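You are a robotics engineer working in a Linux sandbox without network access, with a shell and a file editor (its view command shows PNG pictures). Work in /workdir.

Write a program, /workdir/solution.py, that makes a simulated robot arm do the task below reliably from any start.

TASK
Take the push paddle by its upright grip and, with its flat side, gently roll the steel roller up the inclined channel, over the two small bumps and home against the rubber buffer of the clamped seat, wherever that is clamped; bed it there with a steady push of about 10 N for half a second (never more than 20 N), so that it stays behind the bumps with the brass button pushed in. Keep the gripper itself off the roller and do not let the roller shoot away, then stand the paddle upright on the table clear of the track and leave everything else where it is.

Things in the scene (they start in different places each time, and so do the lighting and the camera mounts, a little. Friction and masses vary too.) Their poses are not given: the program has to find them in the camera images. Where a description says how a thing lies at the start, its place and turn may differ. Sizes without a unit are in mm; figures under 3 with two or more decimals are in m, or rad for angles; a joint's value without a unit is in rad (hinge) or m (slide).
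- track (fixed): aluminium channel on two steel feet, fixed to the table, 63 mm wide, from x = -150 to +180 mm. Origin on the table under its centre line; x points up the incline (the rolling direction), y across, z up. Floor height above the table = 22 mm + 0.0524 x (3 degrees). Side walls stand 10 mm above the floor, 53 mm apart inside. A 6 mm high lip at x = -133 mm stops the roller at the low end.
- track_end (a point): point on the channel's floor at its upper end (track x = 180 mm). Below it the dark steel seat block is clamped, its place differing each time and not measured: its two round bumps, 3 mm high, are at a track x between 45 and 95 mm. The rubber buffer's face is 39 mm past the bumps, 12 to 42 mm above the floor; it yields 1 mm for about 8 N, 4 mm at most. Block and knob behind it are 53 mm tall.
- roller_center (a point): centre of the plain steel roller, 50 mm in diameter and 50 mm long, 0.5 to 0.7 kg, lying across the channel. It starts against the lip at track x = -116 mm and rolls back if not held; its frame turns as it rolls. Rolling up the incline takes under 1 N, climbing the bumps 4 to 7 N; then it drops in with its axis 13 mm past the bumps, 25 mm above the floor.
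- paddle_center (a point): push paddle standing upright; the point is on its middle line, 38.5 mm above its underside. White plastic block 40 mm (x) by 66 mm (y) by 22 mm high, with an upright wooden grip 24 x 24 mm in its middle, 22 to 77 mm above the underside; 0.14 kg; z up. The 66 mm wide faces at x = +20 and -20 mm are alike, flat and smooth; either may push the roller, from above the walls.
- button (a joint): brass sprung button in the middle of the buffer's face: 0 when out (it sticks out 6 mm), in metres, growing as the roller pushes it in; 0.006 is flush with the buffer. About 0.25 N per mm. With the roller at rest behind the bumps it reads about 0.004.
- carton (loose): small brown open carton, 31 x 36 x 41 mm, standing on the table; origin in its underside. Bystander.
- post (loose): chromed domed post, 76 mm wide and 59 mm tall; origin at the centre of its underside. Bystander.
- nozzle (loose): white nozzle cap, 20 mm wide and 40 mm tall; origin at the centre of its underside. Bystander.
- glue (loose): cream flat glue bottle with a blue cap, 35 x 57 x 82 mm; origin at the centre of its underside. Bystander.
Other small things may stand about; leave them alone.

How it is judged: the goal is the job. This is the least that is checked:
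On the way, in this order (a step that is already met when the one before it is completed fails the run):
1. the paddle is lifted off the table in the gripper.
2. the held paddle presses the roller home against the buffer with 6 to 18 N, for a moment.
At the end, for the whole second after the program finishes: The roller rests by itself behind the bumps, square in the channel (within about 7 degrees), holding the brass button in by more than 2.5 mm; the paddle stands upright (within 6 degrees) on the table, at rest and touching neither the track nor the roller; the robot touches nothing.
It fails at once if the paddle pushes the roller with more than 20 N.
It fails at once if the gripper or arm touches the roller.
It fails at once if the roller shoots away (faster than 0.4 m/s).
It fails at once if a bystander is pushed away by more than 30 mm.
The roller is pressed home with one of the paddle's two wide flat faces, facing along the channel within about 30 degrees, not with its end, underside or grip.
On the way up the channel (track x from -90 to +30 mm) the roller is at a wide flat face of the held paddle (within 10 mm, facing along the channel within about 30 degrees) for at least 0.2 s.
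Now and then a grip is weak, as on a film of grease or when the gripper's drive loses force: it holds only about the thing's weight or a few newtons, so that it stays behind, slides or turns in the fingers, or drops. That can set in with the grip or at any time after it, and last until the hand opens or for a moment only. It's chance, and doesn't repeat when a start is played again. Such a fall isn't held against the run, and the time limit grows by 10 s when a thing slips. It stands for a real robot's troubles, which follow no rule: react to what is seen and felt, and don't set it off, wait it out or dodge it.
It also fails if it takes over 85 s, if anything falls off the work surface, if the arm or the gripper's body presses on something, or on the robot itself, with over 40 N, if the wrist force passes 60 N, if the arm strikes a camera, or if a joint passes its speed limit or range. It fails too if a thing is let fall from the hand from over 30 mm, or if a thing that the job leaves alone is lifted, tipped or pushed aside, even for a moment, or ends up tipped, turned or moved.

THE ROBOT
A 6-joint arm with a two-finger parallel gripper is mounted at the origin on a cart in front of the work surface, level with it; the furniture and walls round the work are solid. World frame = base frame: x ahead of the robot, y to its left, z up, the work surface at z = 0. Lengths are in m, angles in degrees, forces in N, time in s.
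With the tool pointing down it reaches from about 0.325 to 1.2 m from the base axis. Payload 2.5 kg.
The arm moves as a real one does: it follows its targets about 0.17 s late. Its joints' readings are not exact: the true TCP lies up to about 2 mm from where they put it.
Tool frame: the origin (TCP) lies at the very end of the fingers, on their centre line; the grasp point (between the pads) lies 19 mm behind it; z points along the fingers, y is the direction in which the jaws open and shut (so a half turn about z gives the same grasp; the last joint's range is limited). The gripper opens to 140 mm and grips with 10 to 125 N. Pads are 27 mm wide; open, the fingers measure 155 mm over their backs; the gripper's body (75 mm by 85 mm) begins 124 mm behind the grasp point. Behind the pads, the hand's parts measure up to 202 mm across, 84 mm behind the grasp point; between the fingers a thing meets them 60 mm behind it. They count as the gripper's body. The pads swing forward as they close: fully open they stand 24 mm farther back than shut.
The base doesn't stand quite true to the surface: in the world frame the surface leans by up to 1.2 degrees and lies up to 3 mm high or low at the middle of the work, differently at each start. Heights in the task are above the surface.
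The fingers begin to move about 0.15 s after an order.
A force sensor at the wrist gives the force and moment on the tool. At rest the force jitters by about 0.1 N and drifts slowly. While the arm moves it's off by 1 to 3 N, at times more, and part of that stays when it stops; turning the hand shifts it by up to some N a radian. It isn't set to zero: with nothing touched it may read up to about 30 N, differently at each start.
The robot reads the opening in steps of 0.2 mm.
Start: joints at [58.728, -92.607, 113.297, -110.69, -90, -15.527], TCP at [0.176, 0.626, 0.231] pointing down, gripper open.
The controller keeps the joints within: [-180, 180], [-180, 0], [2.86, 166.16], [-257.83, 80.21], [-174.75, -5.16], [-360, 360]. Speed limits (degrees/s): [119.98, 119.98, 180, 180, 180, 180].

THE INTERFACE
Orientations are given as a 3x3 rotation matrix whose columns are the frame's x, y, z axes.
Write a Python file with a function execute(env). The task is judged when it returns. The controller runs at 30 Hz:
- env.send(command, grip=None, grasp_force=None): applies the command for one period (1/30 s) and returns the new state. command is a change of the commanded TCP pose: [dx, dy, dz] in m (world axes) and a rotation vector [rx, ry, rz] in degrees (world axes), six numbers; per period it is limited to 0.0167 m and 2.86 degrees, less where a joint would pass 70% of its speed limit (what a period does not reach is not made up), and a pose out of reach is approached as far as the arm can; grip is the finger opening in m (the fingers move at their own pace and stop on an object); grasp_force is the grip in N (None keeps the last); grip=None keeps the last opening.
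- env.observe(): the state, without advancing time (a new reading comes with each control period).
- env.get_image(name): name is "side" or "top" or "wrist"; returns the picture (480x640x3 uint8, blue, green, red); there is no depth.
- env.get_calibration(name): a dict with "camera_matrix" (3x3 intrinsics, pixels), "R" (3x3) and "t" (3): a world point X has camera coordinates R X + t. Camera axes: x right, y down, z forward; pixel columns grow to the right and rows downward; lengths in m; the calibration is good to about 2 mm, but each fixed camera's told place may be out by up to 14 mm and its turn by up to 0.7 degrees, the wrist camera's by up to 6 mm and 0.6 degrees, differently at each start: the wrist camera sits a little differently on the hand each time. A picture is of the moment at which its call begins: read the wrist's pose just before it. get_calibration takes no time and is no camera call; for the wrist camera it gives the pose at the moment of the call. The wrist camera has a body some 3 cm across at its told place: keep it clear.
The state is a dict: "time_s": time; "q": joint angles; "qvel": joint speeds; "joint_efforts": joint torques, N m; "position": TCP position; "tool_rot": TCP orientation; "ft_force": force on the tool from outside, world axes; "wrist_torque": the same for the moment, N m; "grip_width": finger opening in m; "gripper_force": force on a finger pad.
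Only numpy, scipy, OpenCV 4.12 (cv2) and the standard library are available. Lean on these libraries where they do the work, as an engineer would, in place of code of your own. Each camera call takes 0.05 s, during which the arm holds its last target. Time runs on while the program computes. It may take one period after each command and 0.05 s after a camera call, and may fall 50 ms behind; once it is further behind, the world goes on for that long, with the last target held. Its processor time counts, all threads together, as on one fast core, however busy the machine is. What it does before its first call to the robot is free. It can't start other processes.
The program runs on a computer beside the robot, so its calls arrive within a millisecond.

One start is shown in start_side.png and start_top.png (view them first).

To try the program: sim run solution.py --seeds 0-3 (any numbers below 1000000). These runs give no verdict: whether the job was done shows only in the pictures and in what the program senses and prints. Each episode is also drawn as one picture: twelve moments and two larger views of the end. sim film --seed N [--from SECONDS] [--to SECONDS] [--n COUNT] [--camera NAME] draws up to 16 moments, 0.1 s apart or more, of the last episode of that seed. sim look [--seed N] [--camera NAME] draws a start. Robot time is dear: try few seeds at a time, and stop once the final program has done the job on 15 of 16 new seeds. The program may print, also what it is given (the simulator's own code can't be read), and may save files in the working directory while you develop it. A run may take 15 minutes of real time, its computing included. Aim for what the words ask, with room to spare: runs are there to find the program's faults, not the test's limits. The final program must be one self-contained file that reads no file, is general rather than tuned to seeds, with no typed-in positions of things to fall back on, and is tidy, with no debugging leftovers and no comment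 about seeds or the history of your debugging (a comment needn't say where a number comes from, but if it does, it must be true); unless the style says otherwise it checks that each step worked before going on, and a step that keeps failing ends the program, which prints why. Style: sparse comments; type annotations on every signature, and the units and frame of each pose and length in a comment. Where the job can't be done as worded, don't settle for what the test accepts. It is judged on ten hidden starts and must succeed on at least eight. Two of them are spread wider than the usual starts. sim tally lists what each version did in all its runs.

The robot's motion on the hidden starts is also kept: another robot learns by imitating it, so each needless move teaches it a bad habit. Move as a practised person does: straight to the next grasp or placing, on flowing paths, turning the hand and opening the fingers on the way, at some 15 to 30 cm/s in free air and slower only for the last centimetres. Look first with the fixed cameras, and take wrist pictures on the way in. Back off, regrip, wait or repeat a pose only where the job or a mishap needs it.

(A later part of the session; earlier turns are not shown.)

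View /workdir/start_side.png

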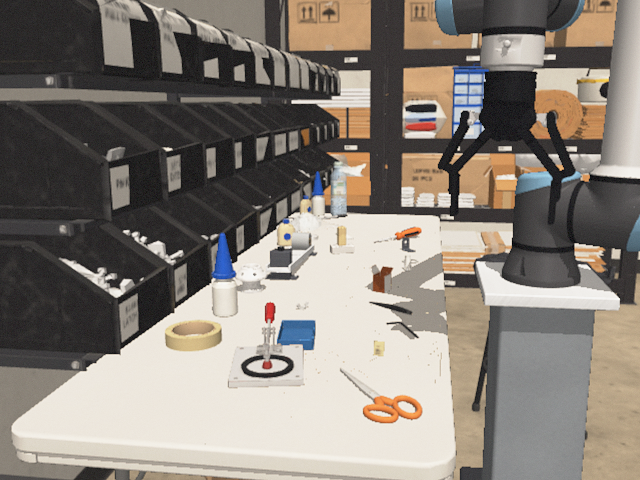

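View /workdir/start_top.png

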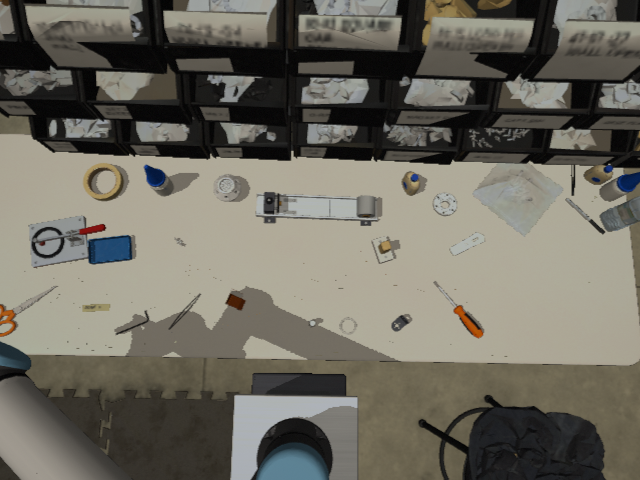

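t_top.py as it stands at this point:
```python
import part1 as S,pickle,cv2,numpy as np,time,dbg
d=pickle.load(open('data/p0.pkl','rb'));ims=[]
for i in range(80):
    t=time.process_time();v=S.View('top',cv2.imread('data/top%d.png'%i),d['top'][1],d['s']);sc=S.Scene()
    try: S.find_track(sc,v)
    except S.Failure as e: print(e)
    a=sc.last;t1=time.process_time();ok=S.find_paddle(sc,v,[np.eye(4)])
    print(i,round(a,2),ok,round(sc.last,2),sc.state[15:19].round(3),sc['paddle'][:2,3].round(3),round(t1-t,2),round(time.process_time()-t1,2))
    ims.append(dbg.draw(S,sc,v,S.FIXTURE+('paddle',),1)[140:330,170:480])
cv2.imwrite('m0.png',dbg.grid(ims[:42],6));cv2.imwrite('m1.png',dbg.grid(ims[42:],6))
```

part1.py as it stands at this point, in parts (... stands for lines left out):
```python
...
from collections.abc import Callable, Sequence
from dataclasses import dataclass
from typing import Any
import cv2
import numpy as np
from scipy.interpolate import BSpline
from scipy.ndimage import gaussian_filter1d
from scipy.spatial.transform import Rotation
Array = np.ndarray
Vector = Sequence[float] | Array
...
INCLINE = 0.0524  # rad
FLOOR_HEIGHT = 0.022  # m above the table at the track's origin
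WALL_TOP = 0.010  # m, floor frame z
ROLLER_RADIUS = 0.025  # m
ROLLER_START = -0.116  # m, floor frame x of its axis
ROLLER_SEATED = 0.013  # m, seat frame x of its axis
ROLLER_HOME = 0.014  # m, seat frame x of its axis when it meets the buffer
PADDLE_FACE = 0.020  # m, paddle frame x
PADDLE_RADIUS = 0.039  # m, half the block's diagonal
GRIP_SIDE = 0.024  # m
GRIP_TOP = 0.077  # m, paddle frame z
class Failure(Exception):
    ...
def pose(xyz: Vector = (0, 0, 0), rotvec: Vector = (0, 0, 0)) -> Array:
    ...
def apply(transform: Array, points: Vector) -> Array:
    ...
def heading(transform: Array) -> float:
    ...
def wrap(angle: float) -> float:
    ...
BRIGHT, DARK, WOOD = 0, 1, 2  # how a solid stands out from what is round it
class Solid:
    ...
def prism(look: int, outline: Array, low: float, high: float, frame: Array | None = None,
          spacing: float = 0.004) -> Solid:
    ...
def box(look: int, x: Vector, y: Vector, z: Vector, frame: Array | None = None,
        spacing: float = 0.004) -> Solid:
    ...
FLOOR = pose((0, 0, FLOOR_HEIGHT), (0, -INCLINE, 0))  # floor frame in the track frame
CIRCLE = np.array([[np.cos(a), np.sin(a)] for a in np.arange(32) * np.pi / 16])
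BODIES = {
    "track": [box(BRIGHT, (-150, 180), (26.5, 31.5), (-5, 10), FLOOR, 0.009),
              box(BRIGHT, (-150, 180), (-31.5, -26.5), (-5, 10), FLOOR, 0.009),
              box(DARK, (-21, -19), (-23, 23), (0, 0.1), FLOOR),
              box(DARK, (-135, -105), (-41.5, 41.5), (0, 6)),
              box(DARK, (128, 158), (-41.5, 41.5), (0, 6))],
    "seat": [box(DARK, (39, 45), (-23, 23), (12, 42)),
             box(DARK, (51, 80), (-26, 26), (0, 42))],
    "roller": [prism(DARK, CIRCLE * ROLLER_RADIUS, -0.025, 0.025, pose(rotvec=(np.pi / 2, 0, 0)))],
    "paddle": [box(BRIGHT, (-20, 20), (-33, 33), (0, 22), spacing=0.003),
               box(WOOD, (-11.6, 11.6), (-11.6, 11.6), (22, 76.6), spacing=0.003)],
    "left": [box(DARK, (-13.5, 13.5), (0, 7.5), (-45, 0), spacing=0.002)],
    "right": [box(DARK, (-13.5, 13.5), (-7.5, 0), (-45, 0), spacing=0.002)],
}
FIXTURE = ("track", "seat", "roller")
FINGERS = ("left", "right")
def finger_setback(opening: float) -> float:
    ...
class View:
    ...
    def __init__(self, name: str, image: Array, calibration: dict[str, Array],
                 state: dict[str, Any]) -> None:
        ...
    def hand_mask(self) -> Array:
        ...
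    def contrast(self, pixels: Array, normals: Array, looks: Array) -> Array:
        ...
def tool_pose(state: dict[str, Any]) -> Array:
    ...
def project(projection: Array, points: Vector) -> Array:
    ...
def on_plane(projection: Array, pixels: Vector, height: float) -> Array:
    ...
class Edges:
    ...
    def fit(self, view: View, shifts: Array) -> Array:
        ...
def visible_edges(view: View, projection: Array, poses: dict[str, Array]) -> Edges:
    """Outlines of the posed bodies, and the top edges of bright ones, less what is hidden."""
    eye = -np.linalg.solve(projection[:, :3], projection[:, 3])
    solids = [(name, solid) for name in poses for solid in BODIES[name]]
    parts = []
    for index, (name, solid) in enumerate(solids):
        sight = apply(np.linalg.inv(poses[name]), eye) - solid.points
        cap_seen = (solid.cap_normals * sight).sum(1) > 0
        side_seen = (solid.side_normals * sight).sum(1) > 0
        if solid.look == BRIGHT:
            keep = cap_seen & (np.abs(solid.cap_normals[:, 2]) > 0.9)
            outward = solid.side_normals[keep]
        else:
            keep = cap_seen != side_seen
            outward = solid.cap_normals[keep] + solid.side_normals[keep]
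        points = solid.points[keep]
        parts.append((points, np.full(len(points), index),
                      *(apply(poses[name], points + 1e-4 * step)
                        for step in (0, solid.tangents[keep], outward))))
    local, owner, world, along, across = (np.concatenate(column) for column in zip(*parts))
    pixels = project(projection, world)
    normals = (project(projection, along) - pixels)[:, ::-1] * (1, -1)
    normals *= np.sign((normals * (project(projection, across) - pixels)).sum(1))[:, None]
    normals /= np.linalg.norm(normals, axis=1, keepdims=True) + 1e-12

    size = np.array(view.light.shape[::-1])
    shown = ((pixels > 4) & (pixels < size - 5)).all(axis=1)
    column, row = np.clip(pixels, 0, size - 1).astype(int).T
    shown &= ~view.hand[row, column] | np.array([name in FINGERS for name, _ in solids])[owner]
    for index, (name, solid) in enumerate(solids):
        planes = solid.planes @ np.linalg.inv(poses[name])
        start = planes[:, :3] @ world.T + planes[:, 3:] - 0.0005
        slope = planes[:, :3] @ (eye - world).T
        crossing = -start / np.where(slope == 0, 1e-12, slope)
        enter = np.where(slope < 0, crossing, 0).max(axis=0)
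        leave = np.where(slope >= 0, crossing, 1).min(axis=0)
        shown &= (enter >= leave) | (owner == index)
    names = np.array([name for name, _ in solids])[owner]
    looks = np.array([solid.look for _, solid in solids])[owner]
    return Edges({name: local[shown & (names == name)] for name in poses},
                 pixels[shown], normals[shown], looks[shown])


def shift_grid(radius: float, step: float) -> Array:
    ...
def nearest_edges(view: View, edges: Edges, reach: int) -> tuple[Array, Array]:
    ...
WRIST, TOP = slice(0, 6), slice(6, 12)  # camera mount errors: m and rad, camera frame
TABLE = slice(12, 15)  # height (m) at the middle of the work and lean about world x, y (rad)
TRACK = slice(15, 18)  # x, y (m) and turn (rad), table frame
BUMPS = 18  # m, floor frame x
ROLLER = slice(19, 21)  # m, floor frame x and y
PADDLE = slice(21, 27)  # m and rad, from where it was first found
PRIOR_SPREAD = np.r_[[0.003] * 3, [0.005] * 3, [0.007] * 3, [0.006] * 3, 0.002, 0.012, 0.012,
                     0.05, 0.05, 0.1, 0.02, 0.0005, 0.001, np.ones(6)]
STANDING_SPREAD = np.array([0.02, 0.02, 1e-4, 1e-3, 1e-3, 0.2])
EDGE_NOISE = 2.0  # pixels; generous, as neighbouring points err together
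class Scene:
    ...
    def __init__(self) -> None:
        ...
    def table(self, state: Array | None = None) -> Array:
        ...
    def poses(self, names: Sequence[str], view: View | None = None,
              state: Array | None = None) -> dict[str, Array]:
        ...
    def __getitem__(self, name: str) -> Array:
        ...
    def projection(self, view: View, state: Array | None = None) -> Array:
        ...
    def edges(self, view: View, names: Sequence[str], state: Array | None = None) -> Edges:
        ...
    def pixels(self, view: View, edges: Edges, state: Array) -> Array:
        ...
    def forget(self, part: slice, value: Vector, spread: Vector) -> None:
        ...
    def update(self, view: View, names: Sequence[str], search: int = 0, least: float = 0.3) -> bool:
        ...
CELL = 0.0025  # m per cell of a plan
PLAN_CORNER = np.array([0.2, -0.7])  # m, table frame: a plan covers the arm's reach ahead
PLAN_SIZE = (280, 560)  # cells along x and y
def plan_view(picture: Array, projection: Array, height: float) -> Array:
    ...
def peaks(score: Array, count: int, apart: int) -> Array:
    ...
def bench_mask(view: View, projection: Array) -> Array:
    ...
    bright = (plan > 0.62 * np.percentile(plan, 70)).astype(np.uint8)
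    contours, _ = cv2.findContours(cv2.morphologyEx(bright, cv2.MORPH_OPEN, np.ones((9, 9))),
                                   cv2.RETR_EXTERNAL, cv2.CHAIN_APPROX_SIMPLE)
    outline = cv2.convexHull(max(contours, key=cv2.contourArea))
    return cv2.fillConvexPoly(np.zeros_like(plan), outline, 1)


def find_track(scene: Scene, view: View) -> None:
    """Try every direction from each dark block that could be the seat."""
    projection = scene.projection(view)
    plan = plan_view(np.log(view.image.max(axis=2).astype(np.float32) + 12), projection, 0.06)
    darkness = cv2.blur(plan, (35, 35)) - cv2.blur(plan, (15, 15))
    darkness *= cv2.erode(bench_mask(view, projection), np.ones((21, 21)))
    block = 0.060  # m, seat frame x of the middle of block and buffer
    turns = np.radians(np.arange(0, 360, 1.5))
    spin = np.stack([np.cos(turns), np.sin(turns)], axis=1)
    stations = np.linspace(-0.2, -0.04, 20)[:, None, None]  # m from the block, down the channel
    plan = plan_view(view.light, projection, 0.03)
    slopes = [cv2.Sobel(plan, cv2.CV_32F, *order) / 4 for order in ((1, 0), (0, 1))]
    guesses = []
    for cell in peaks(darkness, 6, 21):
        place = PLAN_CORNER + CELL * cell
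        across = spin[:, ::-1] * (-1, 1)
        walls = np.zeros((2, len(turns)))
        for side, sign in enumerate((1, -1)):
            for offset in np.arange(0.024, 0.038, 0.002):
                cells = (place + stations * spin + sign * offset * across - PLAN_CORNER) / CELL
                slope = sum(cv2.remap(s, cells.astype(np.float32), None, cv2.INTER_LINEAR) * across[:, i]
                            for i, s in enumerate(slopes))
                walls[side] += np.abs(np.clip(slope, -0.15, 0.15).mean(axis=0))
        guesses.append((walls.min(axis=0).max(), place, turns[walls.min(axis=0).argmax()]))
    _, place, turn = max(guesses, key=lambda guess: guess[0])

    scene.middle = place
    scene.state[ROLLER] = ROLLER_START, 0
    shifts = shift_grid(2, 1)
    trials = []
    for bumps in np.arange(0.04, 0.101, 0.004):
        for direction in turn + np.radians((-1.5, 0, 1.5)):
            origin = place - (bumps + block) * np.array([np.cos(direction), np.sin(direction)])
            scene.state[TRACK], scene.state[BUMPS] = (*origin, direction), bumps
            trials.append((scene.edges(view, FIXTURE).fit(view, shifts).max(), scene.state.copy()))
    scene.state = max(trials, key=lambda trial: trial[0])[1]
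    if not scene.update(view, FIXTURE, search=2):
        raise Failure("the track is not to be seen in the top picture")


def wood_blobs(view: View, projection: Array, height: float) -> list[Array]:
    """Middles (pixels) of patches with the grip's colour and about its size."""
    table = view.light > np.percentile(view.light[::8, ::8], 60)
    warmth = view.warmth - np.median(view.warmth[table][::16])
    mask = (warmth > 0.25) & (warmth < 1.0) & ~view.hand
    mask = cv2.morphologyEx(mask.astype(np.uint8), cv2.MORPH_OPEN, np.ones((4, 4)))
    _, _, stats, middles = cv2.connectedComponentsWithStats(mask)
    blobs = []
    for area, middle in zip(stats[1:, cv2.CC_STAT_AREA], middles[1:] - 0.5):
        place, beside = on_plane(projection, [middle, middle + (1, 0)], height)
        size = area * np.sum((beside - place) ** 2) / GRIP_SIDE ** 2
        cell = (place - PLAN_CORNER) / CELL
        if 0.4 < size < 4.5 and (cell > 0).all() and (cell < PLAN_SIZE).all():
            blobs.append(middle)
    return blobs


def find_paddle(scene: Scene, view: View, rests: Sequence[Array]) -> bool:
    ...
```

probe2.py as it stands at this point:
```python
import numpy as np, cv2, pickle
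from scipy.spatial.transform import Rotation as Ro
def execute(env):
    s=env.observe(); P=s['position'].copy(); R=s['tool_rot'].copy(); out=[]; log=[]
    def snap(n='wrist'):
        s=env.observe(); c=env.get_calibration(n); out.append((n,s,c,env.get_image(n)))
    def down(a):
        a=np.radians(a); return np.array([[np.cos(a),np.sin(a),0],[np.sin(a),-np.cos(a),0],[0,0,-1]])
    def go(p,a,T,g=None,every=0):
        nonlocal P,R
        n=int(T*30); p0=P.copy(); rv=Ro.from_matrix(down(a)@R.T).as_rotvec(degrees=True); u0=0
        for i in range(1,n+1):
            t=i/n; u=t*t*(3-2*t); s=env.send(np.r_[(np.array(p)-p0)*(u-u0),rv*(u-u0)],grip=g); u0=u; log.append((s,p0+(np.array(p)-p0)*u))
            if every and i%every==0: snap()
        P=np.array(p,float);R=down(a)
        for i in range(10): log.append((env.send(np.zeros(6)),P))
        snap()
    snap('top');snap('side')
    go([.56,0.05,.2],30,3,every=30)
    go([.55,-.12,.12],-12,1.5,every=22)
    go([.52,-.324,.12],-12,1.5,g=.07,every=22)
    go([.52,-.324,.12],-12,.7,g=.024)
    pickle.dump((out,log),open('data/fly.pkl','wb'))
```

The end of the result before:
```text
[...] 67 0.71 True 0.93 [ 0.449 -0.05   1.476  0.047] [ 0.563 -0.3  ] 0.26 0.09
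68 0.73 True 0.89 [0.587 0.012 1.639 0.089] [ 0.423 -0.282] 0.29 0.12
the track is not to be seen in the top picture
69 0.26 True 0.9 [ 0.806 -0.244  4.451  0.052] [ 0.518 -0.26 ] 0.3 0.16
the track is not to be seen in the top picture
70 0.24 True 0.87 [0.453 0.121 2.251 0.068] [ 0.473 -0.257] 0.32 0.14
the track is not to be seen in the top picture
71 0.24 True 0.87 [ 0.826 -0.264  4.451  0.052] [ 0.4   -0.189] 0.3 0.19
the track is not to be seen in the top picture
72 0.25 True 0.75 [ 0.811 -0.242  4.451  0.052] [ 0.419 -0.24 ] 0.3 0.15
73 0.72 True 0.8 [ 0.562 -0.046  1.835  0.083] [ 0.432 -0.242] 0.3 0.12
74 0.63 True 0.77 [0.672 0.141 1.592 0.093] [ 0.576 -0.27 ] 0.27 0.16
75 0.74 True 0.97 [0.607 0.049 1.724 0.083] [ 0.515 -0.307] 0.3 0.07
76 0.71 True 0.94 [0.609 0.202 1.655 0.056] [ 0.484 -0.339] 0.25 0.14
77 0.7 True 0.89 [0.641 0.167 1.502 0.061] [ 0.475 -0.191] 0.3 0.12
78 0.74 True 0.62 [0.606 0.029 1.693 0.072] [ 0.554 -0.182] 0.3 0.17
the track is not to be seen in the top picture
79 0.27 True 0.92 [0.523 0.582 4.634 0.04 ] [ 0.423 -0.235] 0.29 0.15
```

```bash
cd /workdir; python3 - <<'E'
s=open('part1.py').read()
a=s.index('def find_track');b=s.index('def wood_blobs')
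s=s[:a]+'''def channel_direction(slopes: Sequence[Array], place: Array) -> tuple[float, float]:
    """How clearly a pair of walls runs up to a place (m), and their direction (rad); table frame."""
    turns = np.radians(np.arange(0, 360, 1.0))
    along = np.stack([np.cos(turns), np.sin(turns)], axis=1)
    across = along[:, ::-1] * (-1, 1)
    line = place - PLAN_CORNER - np.linspace(0.04, 0.2, 20)[:, None, None] * along
    walls = np.zeros((2, len(turns)))
    for side, sign in enumerate((1, -1)):
        for offset in np.arange(0.022, 0.040, 0.002):
            cells = ((line + sign * offset * across) / CELL).astype(np.float32)
            slope = sum(cv2.remap(part, cells, None, cv2.INTER_LINEAR) * across[:, axis]
                        for axis, part in enumerate(slopes))
            walls[side] += np.abs(np.median(np.clip(slope, -0.1, 0.1), axis=0))
    both = walls.min(axis=0)
    return both.max(), turns[both.argmax()]


def find_track(scene: Scene, view: View) -> None:
    """Try the dark blocks on the bench as the seat, those with walls running up to them first."""
    projection = scene.projection(view)
    value = np.log(view.image.max(axis=2).astype(np.float32) + 12)
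    plan = cv2.blur(plan_view(value, projection, 0.06), (13, 13))
    darkness = cv2.morphologyEx(plan, cv2.MORPH_BLACKHAT, np.ones((31, 31)))
    darkness *= cv2.erode(bench_mask(view, projection), np.ones((21, 21)))
    plan = plan_view(view.light, projection, 0.03)
    slopes = [cv2.Sobel(plan, cv2.CV_32F, *order) / 4 for order in ((1, 0), (0, 1))]
    places = PLAN_CORNER + CELL * peaks(darkness, 8, 21)
    guesses = sorted(((*channel_direction(slopes, place), place) for place in places),
                     key=lambda guess: -guess[0])
    block = 0.060  # m, seat frame x of the middle of block and buffer
    scene.state[ROLLER] = ROLLER_START, 0
    for _, turn, place in guesses:
        scene.middle = place
        trials = []
        for bumps in np.arange(0.042, 0.1, 0.007):
            for direction in turn + np.radians((-1.2, 0, 1.2)):
                origin = place - (bumps + block) * np.array([np.cos(direction), np.sin(direction)])
                scene.state[TRACK], scene.state[BUMPS] = (*origin, direction), bumps
                trials.append((scene.edges(view, FIXTURE).fit(view, shift_grid(2, 1)).max(),
                               scene.state.copy()))
        scene.state = max(trials, key=lambda trial: trial[0])[1]
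        if scene.update(view, FIXTURE, search=2, least=0.48):
            return
    raise Failure("the track is not to be seen in the top picture")


'''+s[b:]
open('part1.py','w').write(s)
E
OMP_NUM_THREADS=1 python3 t_top.py | awk '$2<0.66 || $NF>0.2|| /not/'
```

View /workdir/m1.png

```text
11 0.65 True 0.88 [0.521 0.136 1.363 0.091] [ 0.404 -0.219] 0.23 0.13
the track is not to be seen in the top picture
21 0.21 True 0.83 [ 0.342 -0.374  1.375  0.084] [ 0.374 -0.256] 1.16 0.15
the track is not to be seen in the top picture
24 0.42 True 0.74 [ 0.893 -0.182  2.971  0.098] [ 0.444 -0.211] 1.15 0.14
27 0.51 True 0.76 [ 0.62  -0.004  1.533  0.055] [ 0.424 -0.167] 0.22 0.1
47 0.51 True 0.84 [0.634 0.076 1.496 0.07 ] [ 0.587 -0.2  ] 0.22 0.12
the track is not to be seen in the top picture
48 0.31 True 0.98 [0.742 0.513 4.255 0.063] [ 0.386 -0.287] 1.16 0.09
55 0.52 True 0.98 [0.627 0.016 1.656 0.046] [ 0.579 -0.18 ] 0.23 0.09
58 0.64 True 0.87 [0.458 0.102 1.441 0.07 ] [ 0.635 -0.187] 0.29 0.24
60 0.69 True 0.88 [ 0.559 -0.126  1.751  0.065] [ 0.398 -0.247] 0.24 0.22
63 0.71 True 0.87 [ 0.529 -0.008  1.563  0.063] [ 0.54  -0.226] 0.29 0.22
64 0.51 True 0.74 [0.567 0.088 1.458 0.049] [ 0.491 -0.335] 0.29 0.14
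71 0.69 True 0.87 [0.558 0.13  1.608 0.071] [ 0.4   -0.189] 0.4 0.22
73 0.51 True 0.8 [ 0.549 -0.049  1.93   0.08 ] [ 0.43  -0.242] 0.8 0.13
74 0.63 True 0.77 [0.672 0.141 1.592 0.093] [ 0.576 -0.27 ] 0.23 0.16
75 0.53 True 0.97 [0.597 0.048 1.785 0.081] [ 0.513 -0.307] 0.51 0.07
```

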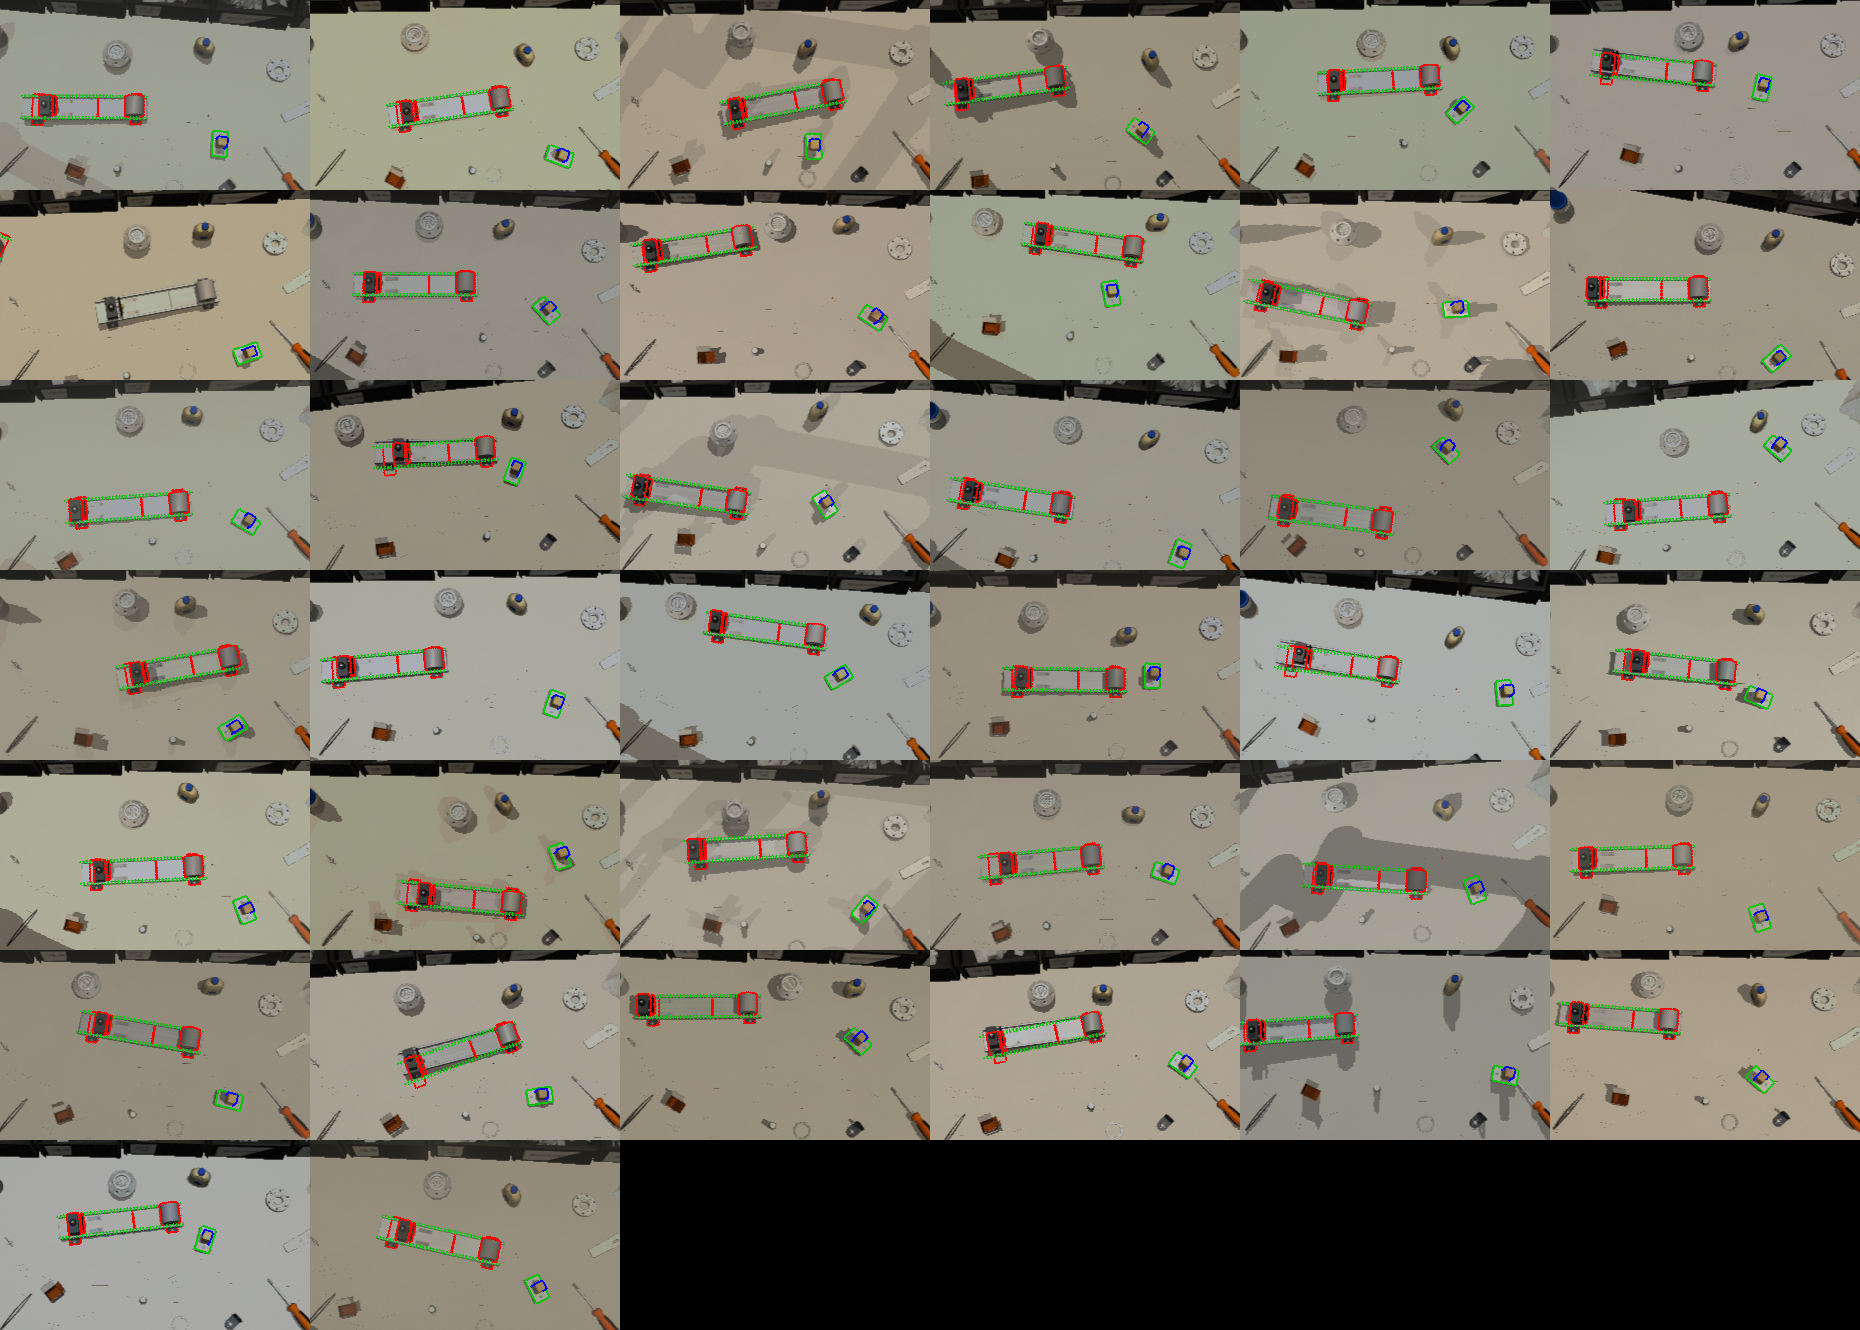

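```bash
cd /workdir; python3 - <<'E'
s=open('part1.py').read()
a=s.index('    block = 0.060');b=s.index('def wood_blobs')
s=s[:a]+'''    block = 0.130  # m, about the track frame x of the seat block
    shifts = shift_grid(16, 1)
    for _, turn, place in guesses:
        scene.middle = place
        scene.state[ROLLER] = ROLLER_START, 0
        trials = []
        for direction in turn + np.radians(np.arange(-7.5, 8, 1.5)):
            origin = place - block * np.array([np.cos(direction), np.sin(direction)])
            scene.state[TRACK] = *origin, direction
            fits = scene.edges(view, ("track", "roller")).fit(view, shifts)
            pixel = project(projection, (*origin, 0.03)) + shifts[fits.argmax()]
            trials.append((fits.max(), *on_plane(projection, pixel, 0.03), direction))
        scene.state[TRACK] = max(trials)[1:]
        trials = []
        for bumps in np.arange(0.04, 0.101, 0.003):
            scene.state[BUMPS] = bumps
            trials.append((scene.edges(view, ["seat"]).fit(view, shift_grid(1, 1)).max(), bumps))
        scene.state[BUMPS] = max(trials)[1]
        if scene.update(view, FIXTURE, least=0.52):
            return
    raise Failure("the track is not to be seen in the top picture")


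'''+s[b:]
s=s.replace("    darkness = cv2.morphologyEx(plan, cv2.MORPH_BLACKHAT, np.ones((31, 31)))\n","    darkness = cv2.blur(cv2.morphologyEx(plan, cv2.MORPH_BLACKHAT, np.ones((31, 31))), (7, 7))\n")
s=s.replace("peaks(darkness, 8, 21)","peaks(darkness, 10, 21)")
open('part1.py','w').write(s)
E
OMP_NUM_THREADS=1 python3 t_top.py | awk '$2<0.66 || $(NF-1)>0.35|| /not/'
cat > t_fly.py <<'E'
import part1 as S,pickle,cv2,numpy as np,time,dbg
np.set_printoptions(suppress=True,linewidth=200,precision=1)
o,l=pickle.load(open('data/fly.pkl','rb'))
V=[S.View(n,im,c,s) for n,s,c,im in o];sc=S.Scene();S.find_track(sc,V[0]);S.find_paddle(sc,V[0],[np.eye(4)]);ims=[]
print(sc.state*1e3)
for i in (3,4,6,7,9,10,12):
    v=V[i];t=time.process_time();r=[]
    for names,se in((S.FINGERS,18 if i==3 else 2),(S.FIXTURE,30 if i==3 else 6),(('paddle',),12)):
        sc.last=0;r.append((sc.update(v,names,se),round(sc.last,2)))
    print(i,r,round(time.process_time()-t,3));print(sc.state*1e3)
print(np.sqrt(np.diag(sc.covariance))*1e3)
for i in (3,6,7,9,10,12): ims.append(dbg.draw(S,sc,V[i],S.FIXTURE+S.FINGERS+('paddle',),1.5)[80:560])
cv2.imwrite('a.png',dbg.grid(ims,2))
E
OMP_NUM_THREADS=1 python3 t_fly.py
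```

View /workdir/a.png

```text
0 0.74 True 0.84 [ 0.583 -0.039  1.369  0.072] [ 0.523 -0.327] 0.5 0.09
11 0.65 True 0.88 [0.521 0.136 1.362 0.091] [ 0.404 -0.219] 0.35 0.12
18 0.72 True 0.9 [ 0.476 -0.018  1.34   0.065] [ 0.398 -0.284] 0.58 0.16
23 0.75 True 0.89 [0.611 0.038 1.384 0.077] [ 0.541 -0.295] 0.38 0.12
24 0.72 True 0.73 [ 0.568 -0.048  1.57   0.081] [ 0.443 -0.211] 2.36 0.14
26 0.75 True 0.94 [ 0.634 -0.027  1.603  0.07 ] [ 0.486 -0.196] 0.58 0.11
28 0.7 True 0.89 [0.566 0.033 1.466 0.07 ] [ 0.51  -0.197] 0.37 0.11
30 0.67 True 0.83 [0.585 0.055 1.586 0.062] [ 0.505 -0.274] 0.37 0.14
35 0.73 True 0.76 [ 0.548 -0.05   1.738  0.084] [ 0.43  -0.219] 0.36 0.16
41 0.74 True 0.94 [ 0.599 -0.018  1.692  0.059] [ 0.522 -0.328] 0.6 0.17
45 0.71 True 0.75 [0.596 0.148 1.715 0.063] [ 0.471 -0.192] 0.36 0.12
47 0.73 True 0.84 [0.639 0.075 1.444 0.071] [ 0.586 -0.2  ] 0.37 0.12
52 0.75 True 0.95 [0.516 0.167 1.375 0.055] [ 0.501 -0.208] 0.36 0.12
54 0.75 True 0.85 [0.481 0.007 1.645 0.086] [ 0.442 -0.286] 0.6 0.09
56 0.7 True 0.98 [0.512 0.17  1.428 0.072] [ 0.489 -0.179] 0.4 0.11
57 0.71 True 0.84 [0.504 0.132 1.426 0.057] [ 0.36  -0.293] 0.41 0.16
58 0.64 True 0.87 [0.458 0.102 1.441 0.07 ] [ 0.636 -0.187] 0.37 0.19
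59 0.7 True 0.86 [0.477 0.037 1.648 0.048] [ 0.643 -0.244] 0.62 0.11
63 0.71 True 0.87 [ 0.529 -0.008  1.563  0.063] [ 0.54  -0.226] 0.36 0.18
64 0.7 True 0.74 [0.574 0.087 1.403 0.05 ] [ 0.491 -0.335] 0.37 0.12
65 0.71 True 0.86 [0.56  0.015 1.466 0.051] [ 0.481 -0.188] 0.36 0.11
66 0.73 True 0.8 [ 0.527 -0.031  1.624  0.064] [ 0.42  -0.281] 1.13 0.11
67 0.71 True 0.93 [ 0.45  -0.05   1.476  0.047] [ 0.564 -0.3  ] 0.4 0.09
68 0.72 True 0.89 [0.587 0.012 1.639 0.089] [ 0.423 -0.281] 0.41 0.13
69 0.7 True 0.91 [0.55  0.054 1.671 0.042] [ 0.519 -0.26 ] 0.43 0.16
70 0.77 True 0.87 [0.502 0.014 1.512 0.064] [ 0.474 -0.257] 0.89 0.14
71 0.69 True 0.87 [0.558 0.13  1.608 0.071] [ 0.4   -0.189] 0.4 0.23
72 0.68 True 0.75 [ 0.598 -0.023  1.405  0.057] [ 0.419 -0.24 ] 0.37 0.16
73 0.72 True 0.8 [ 0.562 -0.046  1.835  0.083] [ 0.431 -0.242] 1.62 0.12
74 0.63 True 0.77 [0.672 0.141 1.592 0.093] [ 0.576 -0.27 ] 0.36 0.17
75 0.74 True 0.97 [0.607 0.049 1.724 0.083] [ 0.515 -0.307] 1.59 0.07
[   0.     0.     0.     0.     0.     0.     0.    -0.2   -1.1    0.8   -1.1    0.1    0.1    3.9   -2.1  582.7  -38.7 1368.5   72.3 -116.     0.1    1.5    0.9   -0.    -0.    -0.   119. ]
3 [(True, 0.6), (True, 0.63), (False, 0)] 0.126
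[   1.9    4.3   -0.9   -3.    -0.5   -1.5    2.4   -2.9   -3.1    3.5    1.4    2.8   -1.3    4.3    0.2  576.6  -32.4 1373.7   71.4 -116.1    0.1   -2.7    7.9   -0.    -0.    -0.   122.5]
4 [(True, 0.58), (True, 0.59), (False, 0)] 0.121
[   1.     4.8   -0.9   -0.3    2.8   -4.6    1.5   -3.6   -3.     4.2    0.4    2.7   -3.3    3.    -0.3  575.3  -34.8 1372.9   71.8 -116.1   -0.3   -4.4    5.6   -0.    -0.    -0.   121.8]
6 [(True, 0.62), (True, 0.66), (False, 0)] 0.121
[   1.     5.    -1.     0.9    2.5   -4.5    1.4   -3.6   -2.1    4.2    0.3    3.7   -2.8    4.4   -1.1  575.2  -35.1 1374.6   72.2 -116.    -0.5   -4.1    5.1   -0.    -0.    -0.   122.7]
7 [(True, 0.61), (True, 0.62), (True, 0.6)] 0.172
[   1.1    4.8   -1.    -0.2    2.    -4.7    1.    -2.9   -4.4    4.2    0.6    9.8   -2.3    6.5   -3.1  575.6  -34.9 1375.3   72.1 -116.1   -0.5   -0.5    4.4   -0.    -0.    -0.   112.3]
9 [(True, 0.71), (True, 0.63), (True, 0.44)] 0.17
[   1.3    4.9   -1.    -0.1    1.3   -5.1    1.    -2.9   -4.7    4.1    0.6    9.7   -2.     5.9   -2.7  575.6  -34.9 1375.5   72.  -116.1   -0.4   -0.5    4.6   -0.    -0.    -0.   107.5]
10 [(True, 0.71), (True, 0.52), (True, 0.62)] 0.17
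[   1.4    4.7   -1.    -1.3    0.7   -5.7    1.2   -3.    -2.6    4.     0.4    7.9   -1.8    9.1   -5.6  575.9  -34.9 1374.5   72.2 -116.    -0.4   -0.9    3.7   -0.    -0.    -0.   108.8]
12 [(True, 0.77), (True, 0.49), (True, 0.73)] 0.168
[   1.5    4.6   -1.    -1.7    0.5   -5.9    1.2   -3.    -2.2    3.9    0.4    7.3   -1.7    9.7   -6.   576.   -34.9 1374.3   72.2 -116.    -0.3   -1.1    3.6   -0.     0.    -0.   106.9]
[0.3 0.4 0.3 1.9 1.2 0.7 5.2 5.2 3.4 3.9 3.9 2.7 0.6 2.1 4.8 0.4 0.3 1.1 0.3 0.3 0.3 0.4 0.3 0.1 1.  1.  9.9]
```

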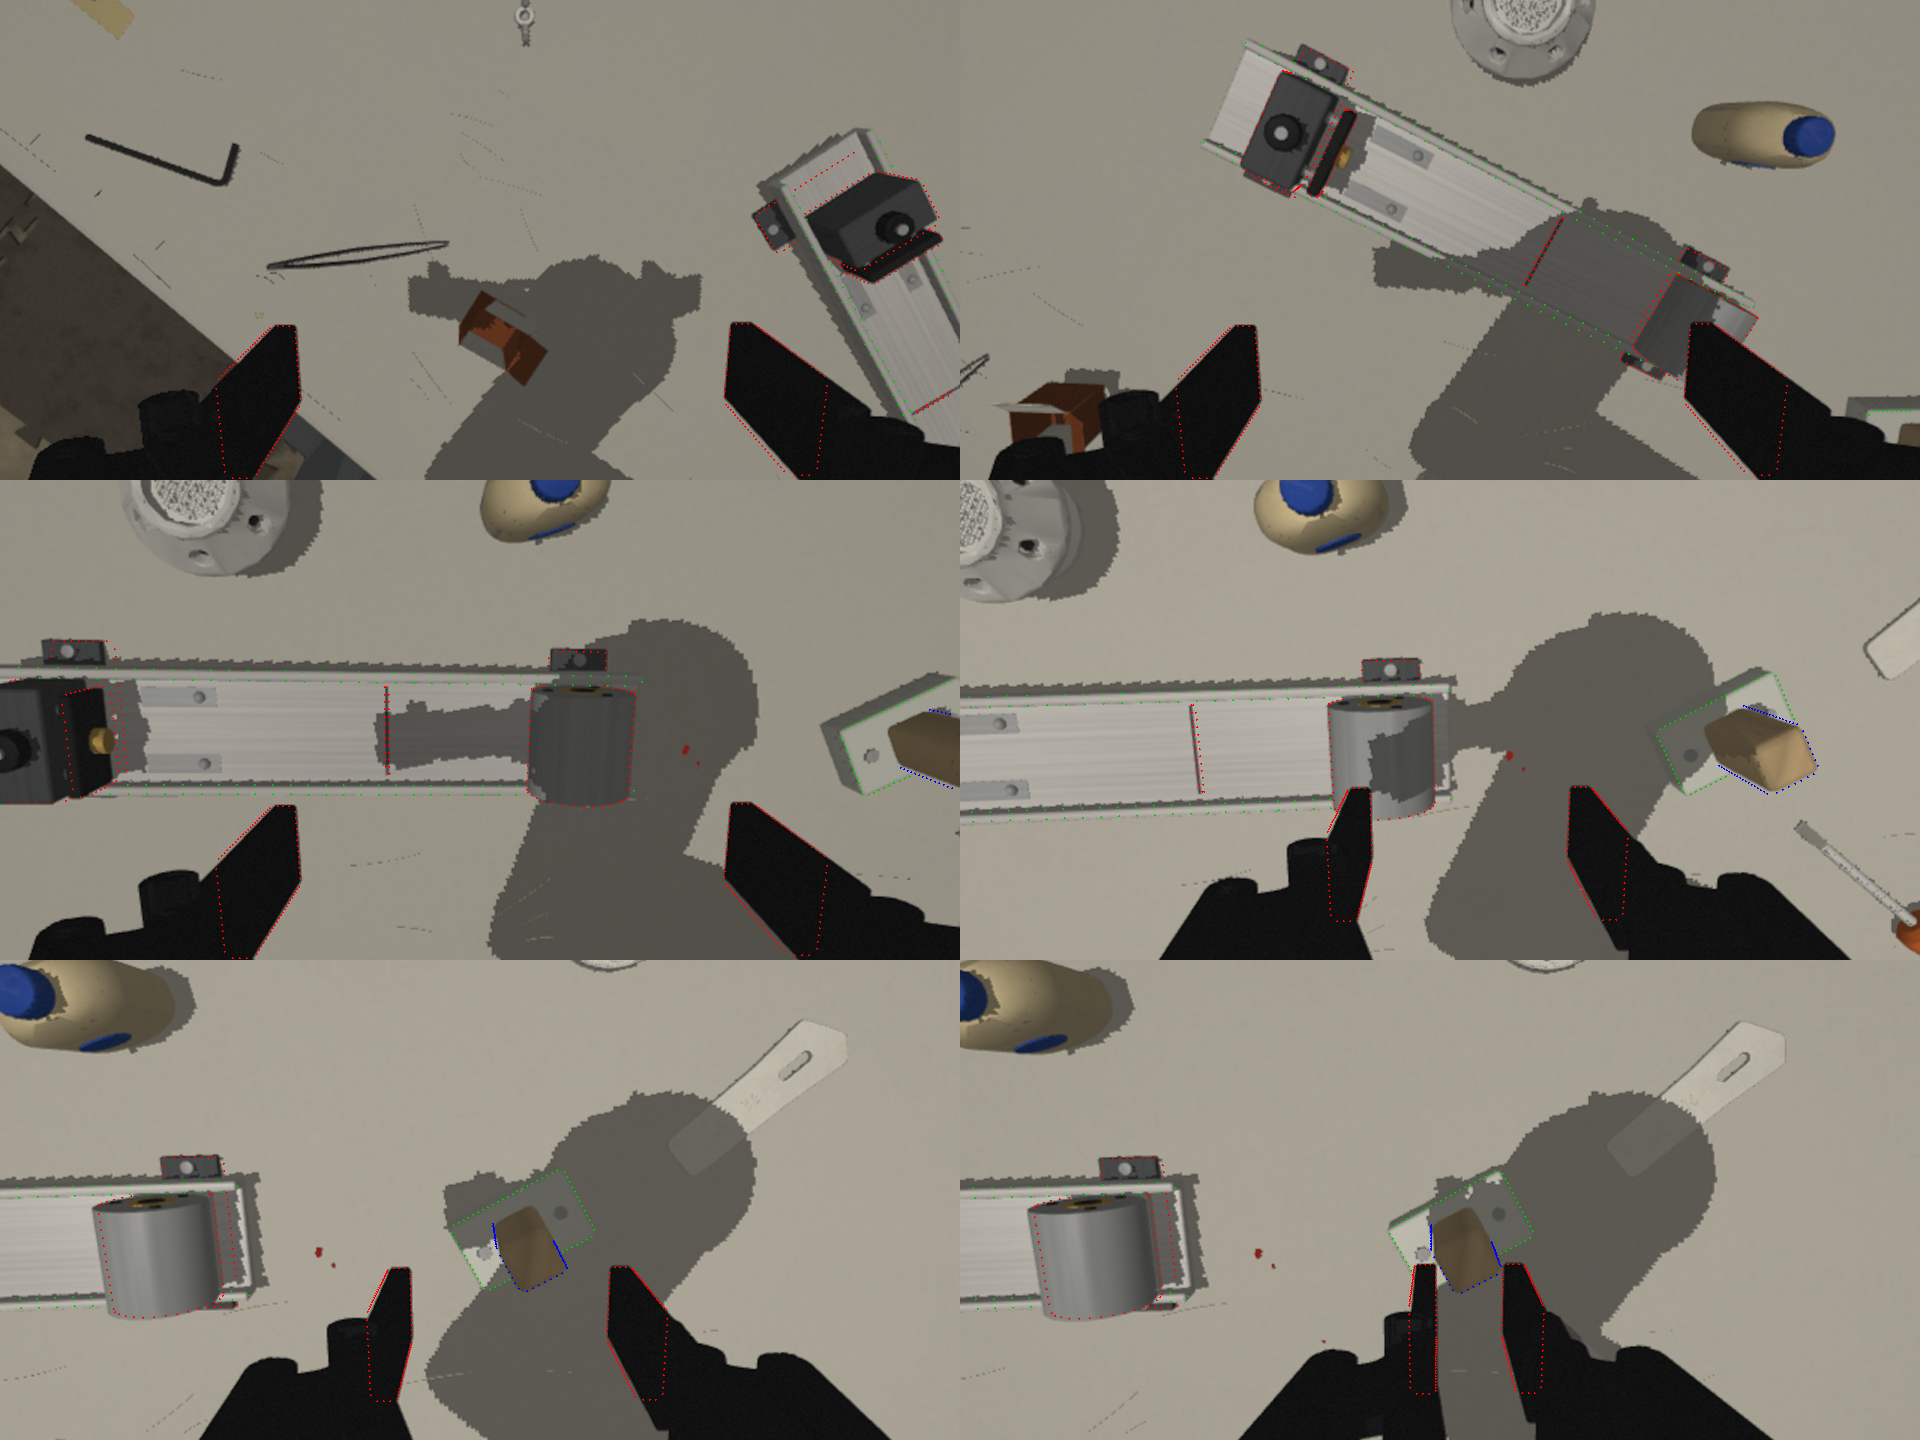

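```bash
cd /workdir; sed -i 's/planes\[:, 3:\] - 0.0005/planes[:, 3:] + 0.0005/' part1.py
cat > t_batch.py <<'E'
import part1 as S,pickle,cv2,numpy as np,time,dbg,sys
from scipy.optimize import least_squares
np.set_printoptions(suppress=True,linewidth=200,precision=1)
o,l=pickle.load(open('data/fly.pkl','rb'))
V=[S.View(n,im,c,s) for n,s,c,im in o];sc=S.Scene();S.find_track(sc,V[0]);S.find_paddle(sc,V[0],[np.eye(4)])
for i in (3,4,6,7,9,10,12):
    for names,se in((S.FINGERS,18 if i==3 else 2),(S.FIXTURE,30 if i==3 else 6),(('paddle',),12)): sc.update(V[i],names,se)
names=S.FIXTURE+('paddle',)
def pix(v,e,x):
    p=sc.pixels(v,e,x[:27]);K=v.intrinsics;n=(p-K[:2,2])/K[0,0]
    n=n*(1+x[27]+x[28]*(n**2).sum(1,keepdims=True));return n*K[0,0]+K[:2,2]+x[29:31]*1e3
for lab,sp in dict(none=[1e-7]*4,f=[.05,1e-7,1e-7,1e-7],k=[1e-7,.2,1e-7,1e-7],all=[.05,.2,.005,.005]).items():
    x=np.r_[sc.state,np.zeros(4)];x0=x.copy();x0[:15]=0;x0[19:21]=-.116,0;sp=np.r_[S.PRIOR_SPREAD[:21],S.STANDING_SPREAD,sp]
    for reach in(7,6,4,3,3):
        D=[]
        for v in V[3:]:
            e=sc.edges(v,names,x[:27]);e.pixels=pix(v,e,x);off,w=S.nearest_edges(v,e,reach);D.append((v,e,off,w))
        def f(x): return np.concatenate([np.sqrt(w)*(((pix(v,e,x)-e.pixels)*e.normals).sum(1)-off) for v,e,off,w in D]+[(x-x0)/sp])
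        r=least_squares(f,x,loss='soft_l1',f_scale=.7,x_scale=sp,max_nfev=10);x=r.x
    print(lab,round(r.cost),np.mean([e.fit(v,np.zeros((1,2))) for v,e,_,_ in D]),x*1e3)
    print([np.abs(off[w>.5]).mean().round(2) for _,_,off,w in D])
E
python3 t_batch.py
```

```text
none 862 0.67223626 [   5.9    3.2   -0.6   -9.5  -13.3  -11.    -0.    -0.    -0.    -0.    -0.     0.     0.5    8.1   -8.7  578.1  -35.7 1374.7   72.8 -115.5    0.1    0.2    3.    -0.1   -0.2    9.5  -80.     0.
    0.     0.    -0. ]
[np.float64(0.97), np.float64(0.83), np.float64(0.82), np.float64(0.91), np.float64(0.95), np.float64(0.93), np.float64(0.95), np.float64(0.75), np.float64(0.75), np.float64(0.72)]
f 878 0.6677772 [   6.2    9.3   12.8    6.6  -19.2  -10.8    0.    -0.     0.     0.    -0.     0.    -0.8    8.1    7.1  578.   -37.6 1375.1   72.9 -115.3    0.1   -0.4    1.3   -0.1   -0.     8.2  -78.8   42.
    0.     0.    -0. ]
[np.float64(0.98), np.float64(0.9), np.float64(0.89), np.float64(0.81), np.float64(0.93), np.float64(0.92), np.float64(0.89), np.float64(0.75), np.float64(0.78), np.float64(0.76)]
k 860 0.6717639 [   5.8    5.5    0.2   -4.6  -14.3  -11.    -0.     0.     0.     0.     0.    -0.     0.1    8.1   -4.1  578.4  -36.3 1374.8   73.1 -115.6    0.1    0.4    2.3   -0.1   -0.1    7.5  -78.5    0.
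    8.2    0.    -0. ]
[np.float64(1.02), np.float64(0.82), np.float64(0.82), np.float64(0.92), np.float64(0.94), np.float64(0.91), np.float64(0.96), np.float64(0.74), np.float64(0.73), np.float64(0.72)]
all 857 0.6619038 [   1.2   10.    12.5    4.1  -20.7  -10.2    0.    -0.     0.    -0.     0.     0.    -0.8   11.6   15.5  576.5  -38.  1374.4   72.6 -115.6    0.2   -1.9    1.3   -0.     1.3    0.8  -79.4   40.6
    7.6    6.2   -3.5]
[np.float64(0.99), np.float64(0.86), np.float64(0.89), np.float64(0.84), np.float64(0.91), np.float64(0.92), np.float64(0.85), np.float64(0.68), np.float64(0.72), np.float64(0.72)]
```

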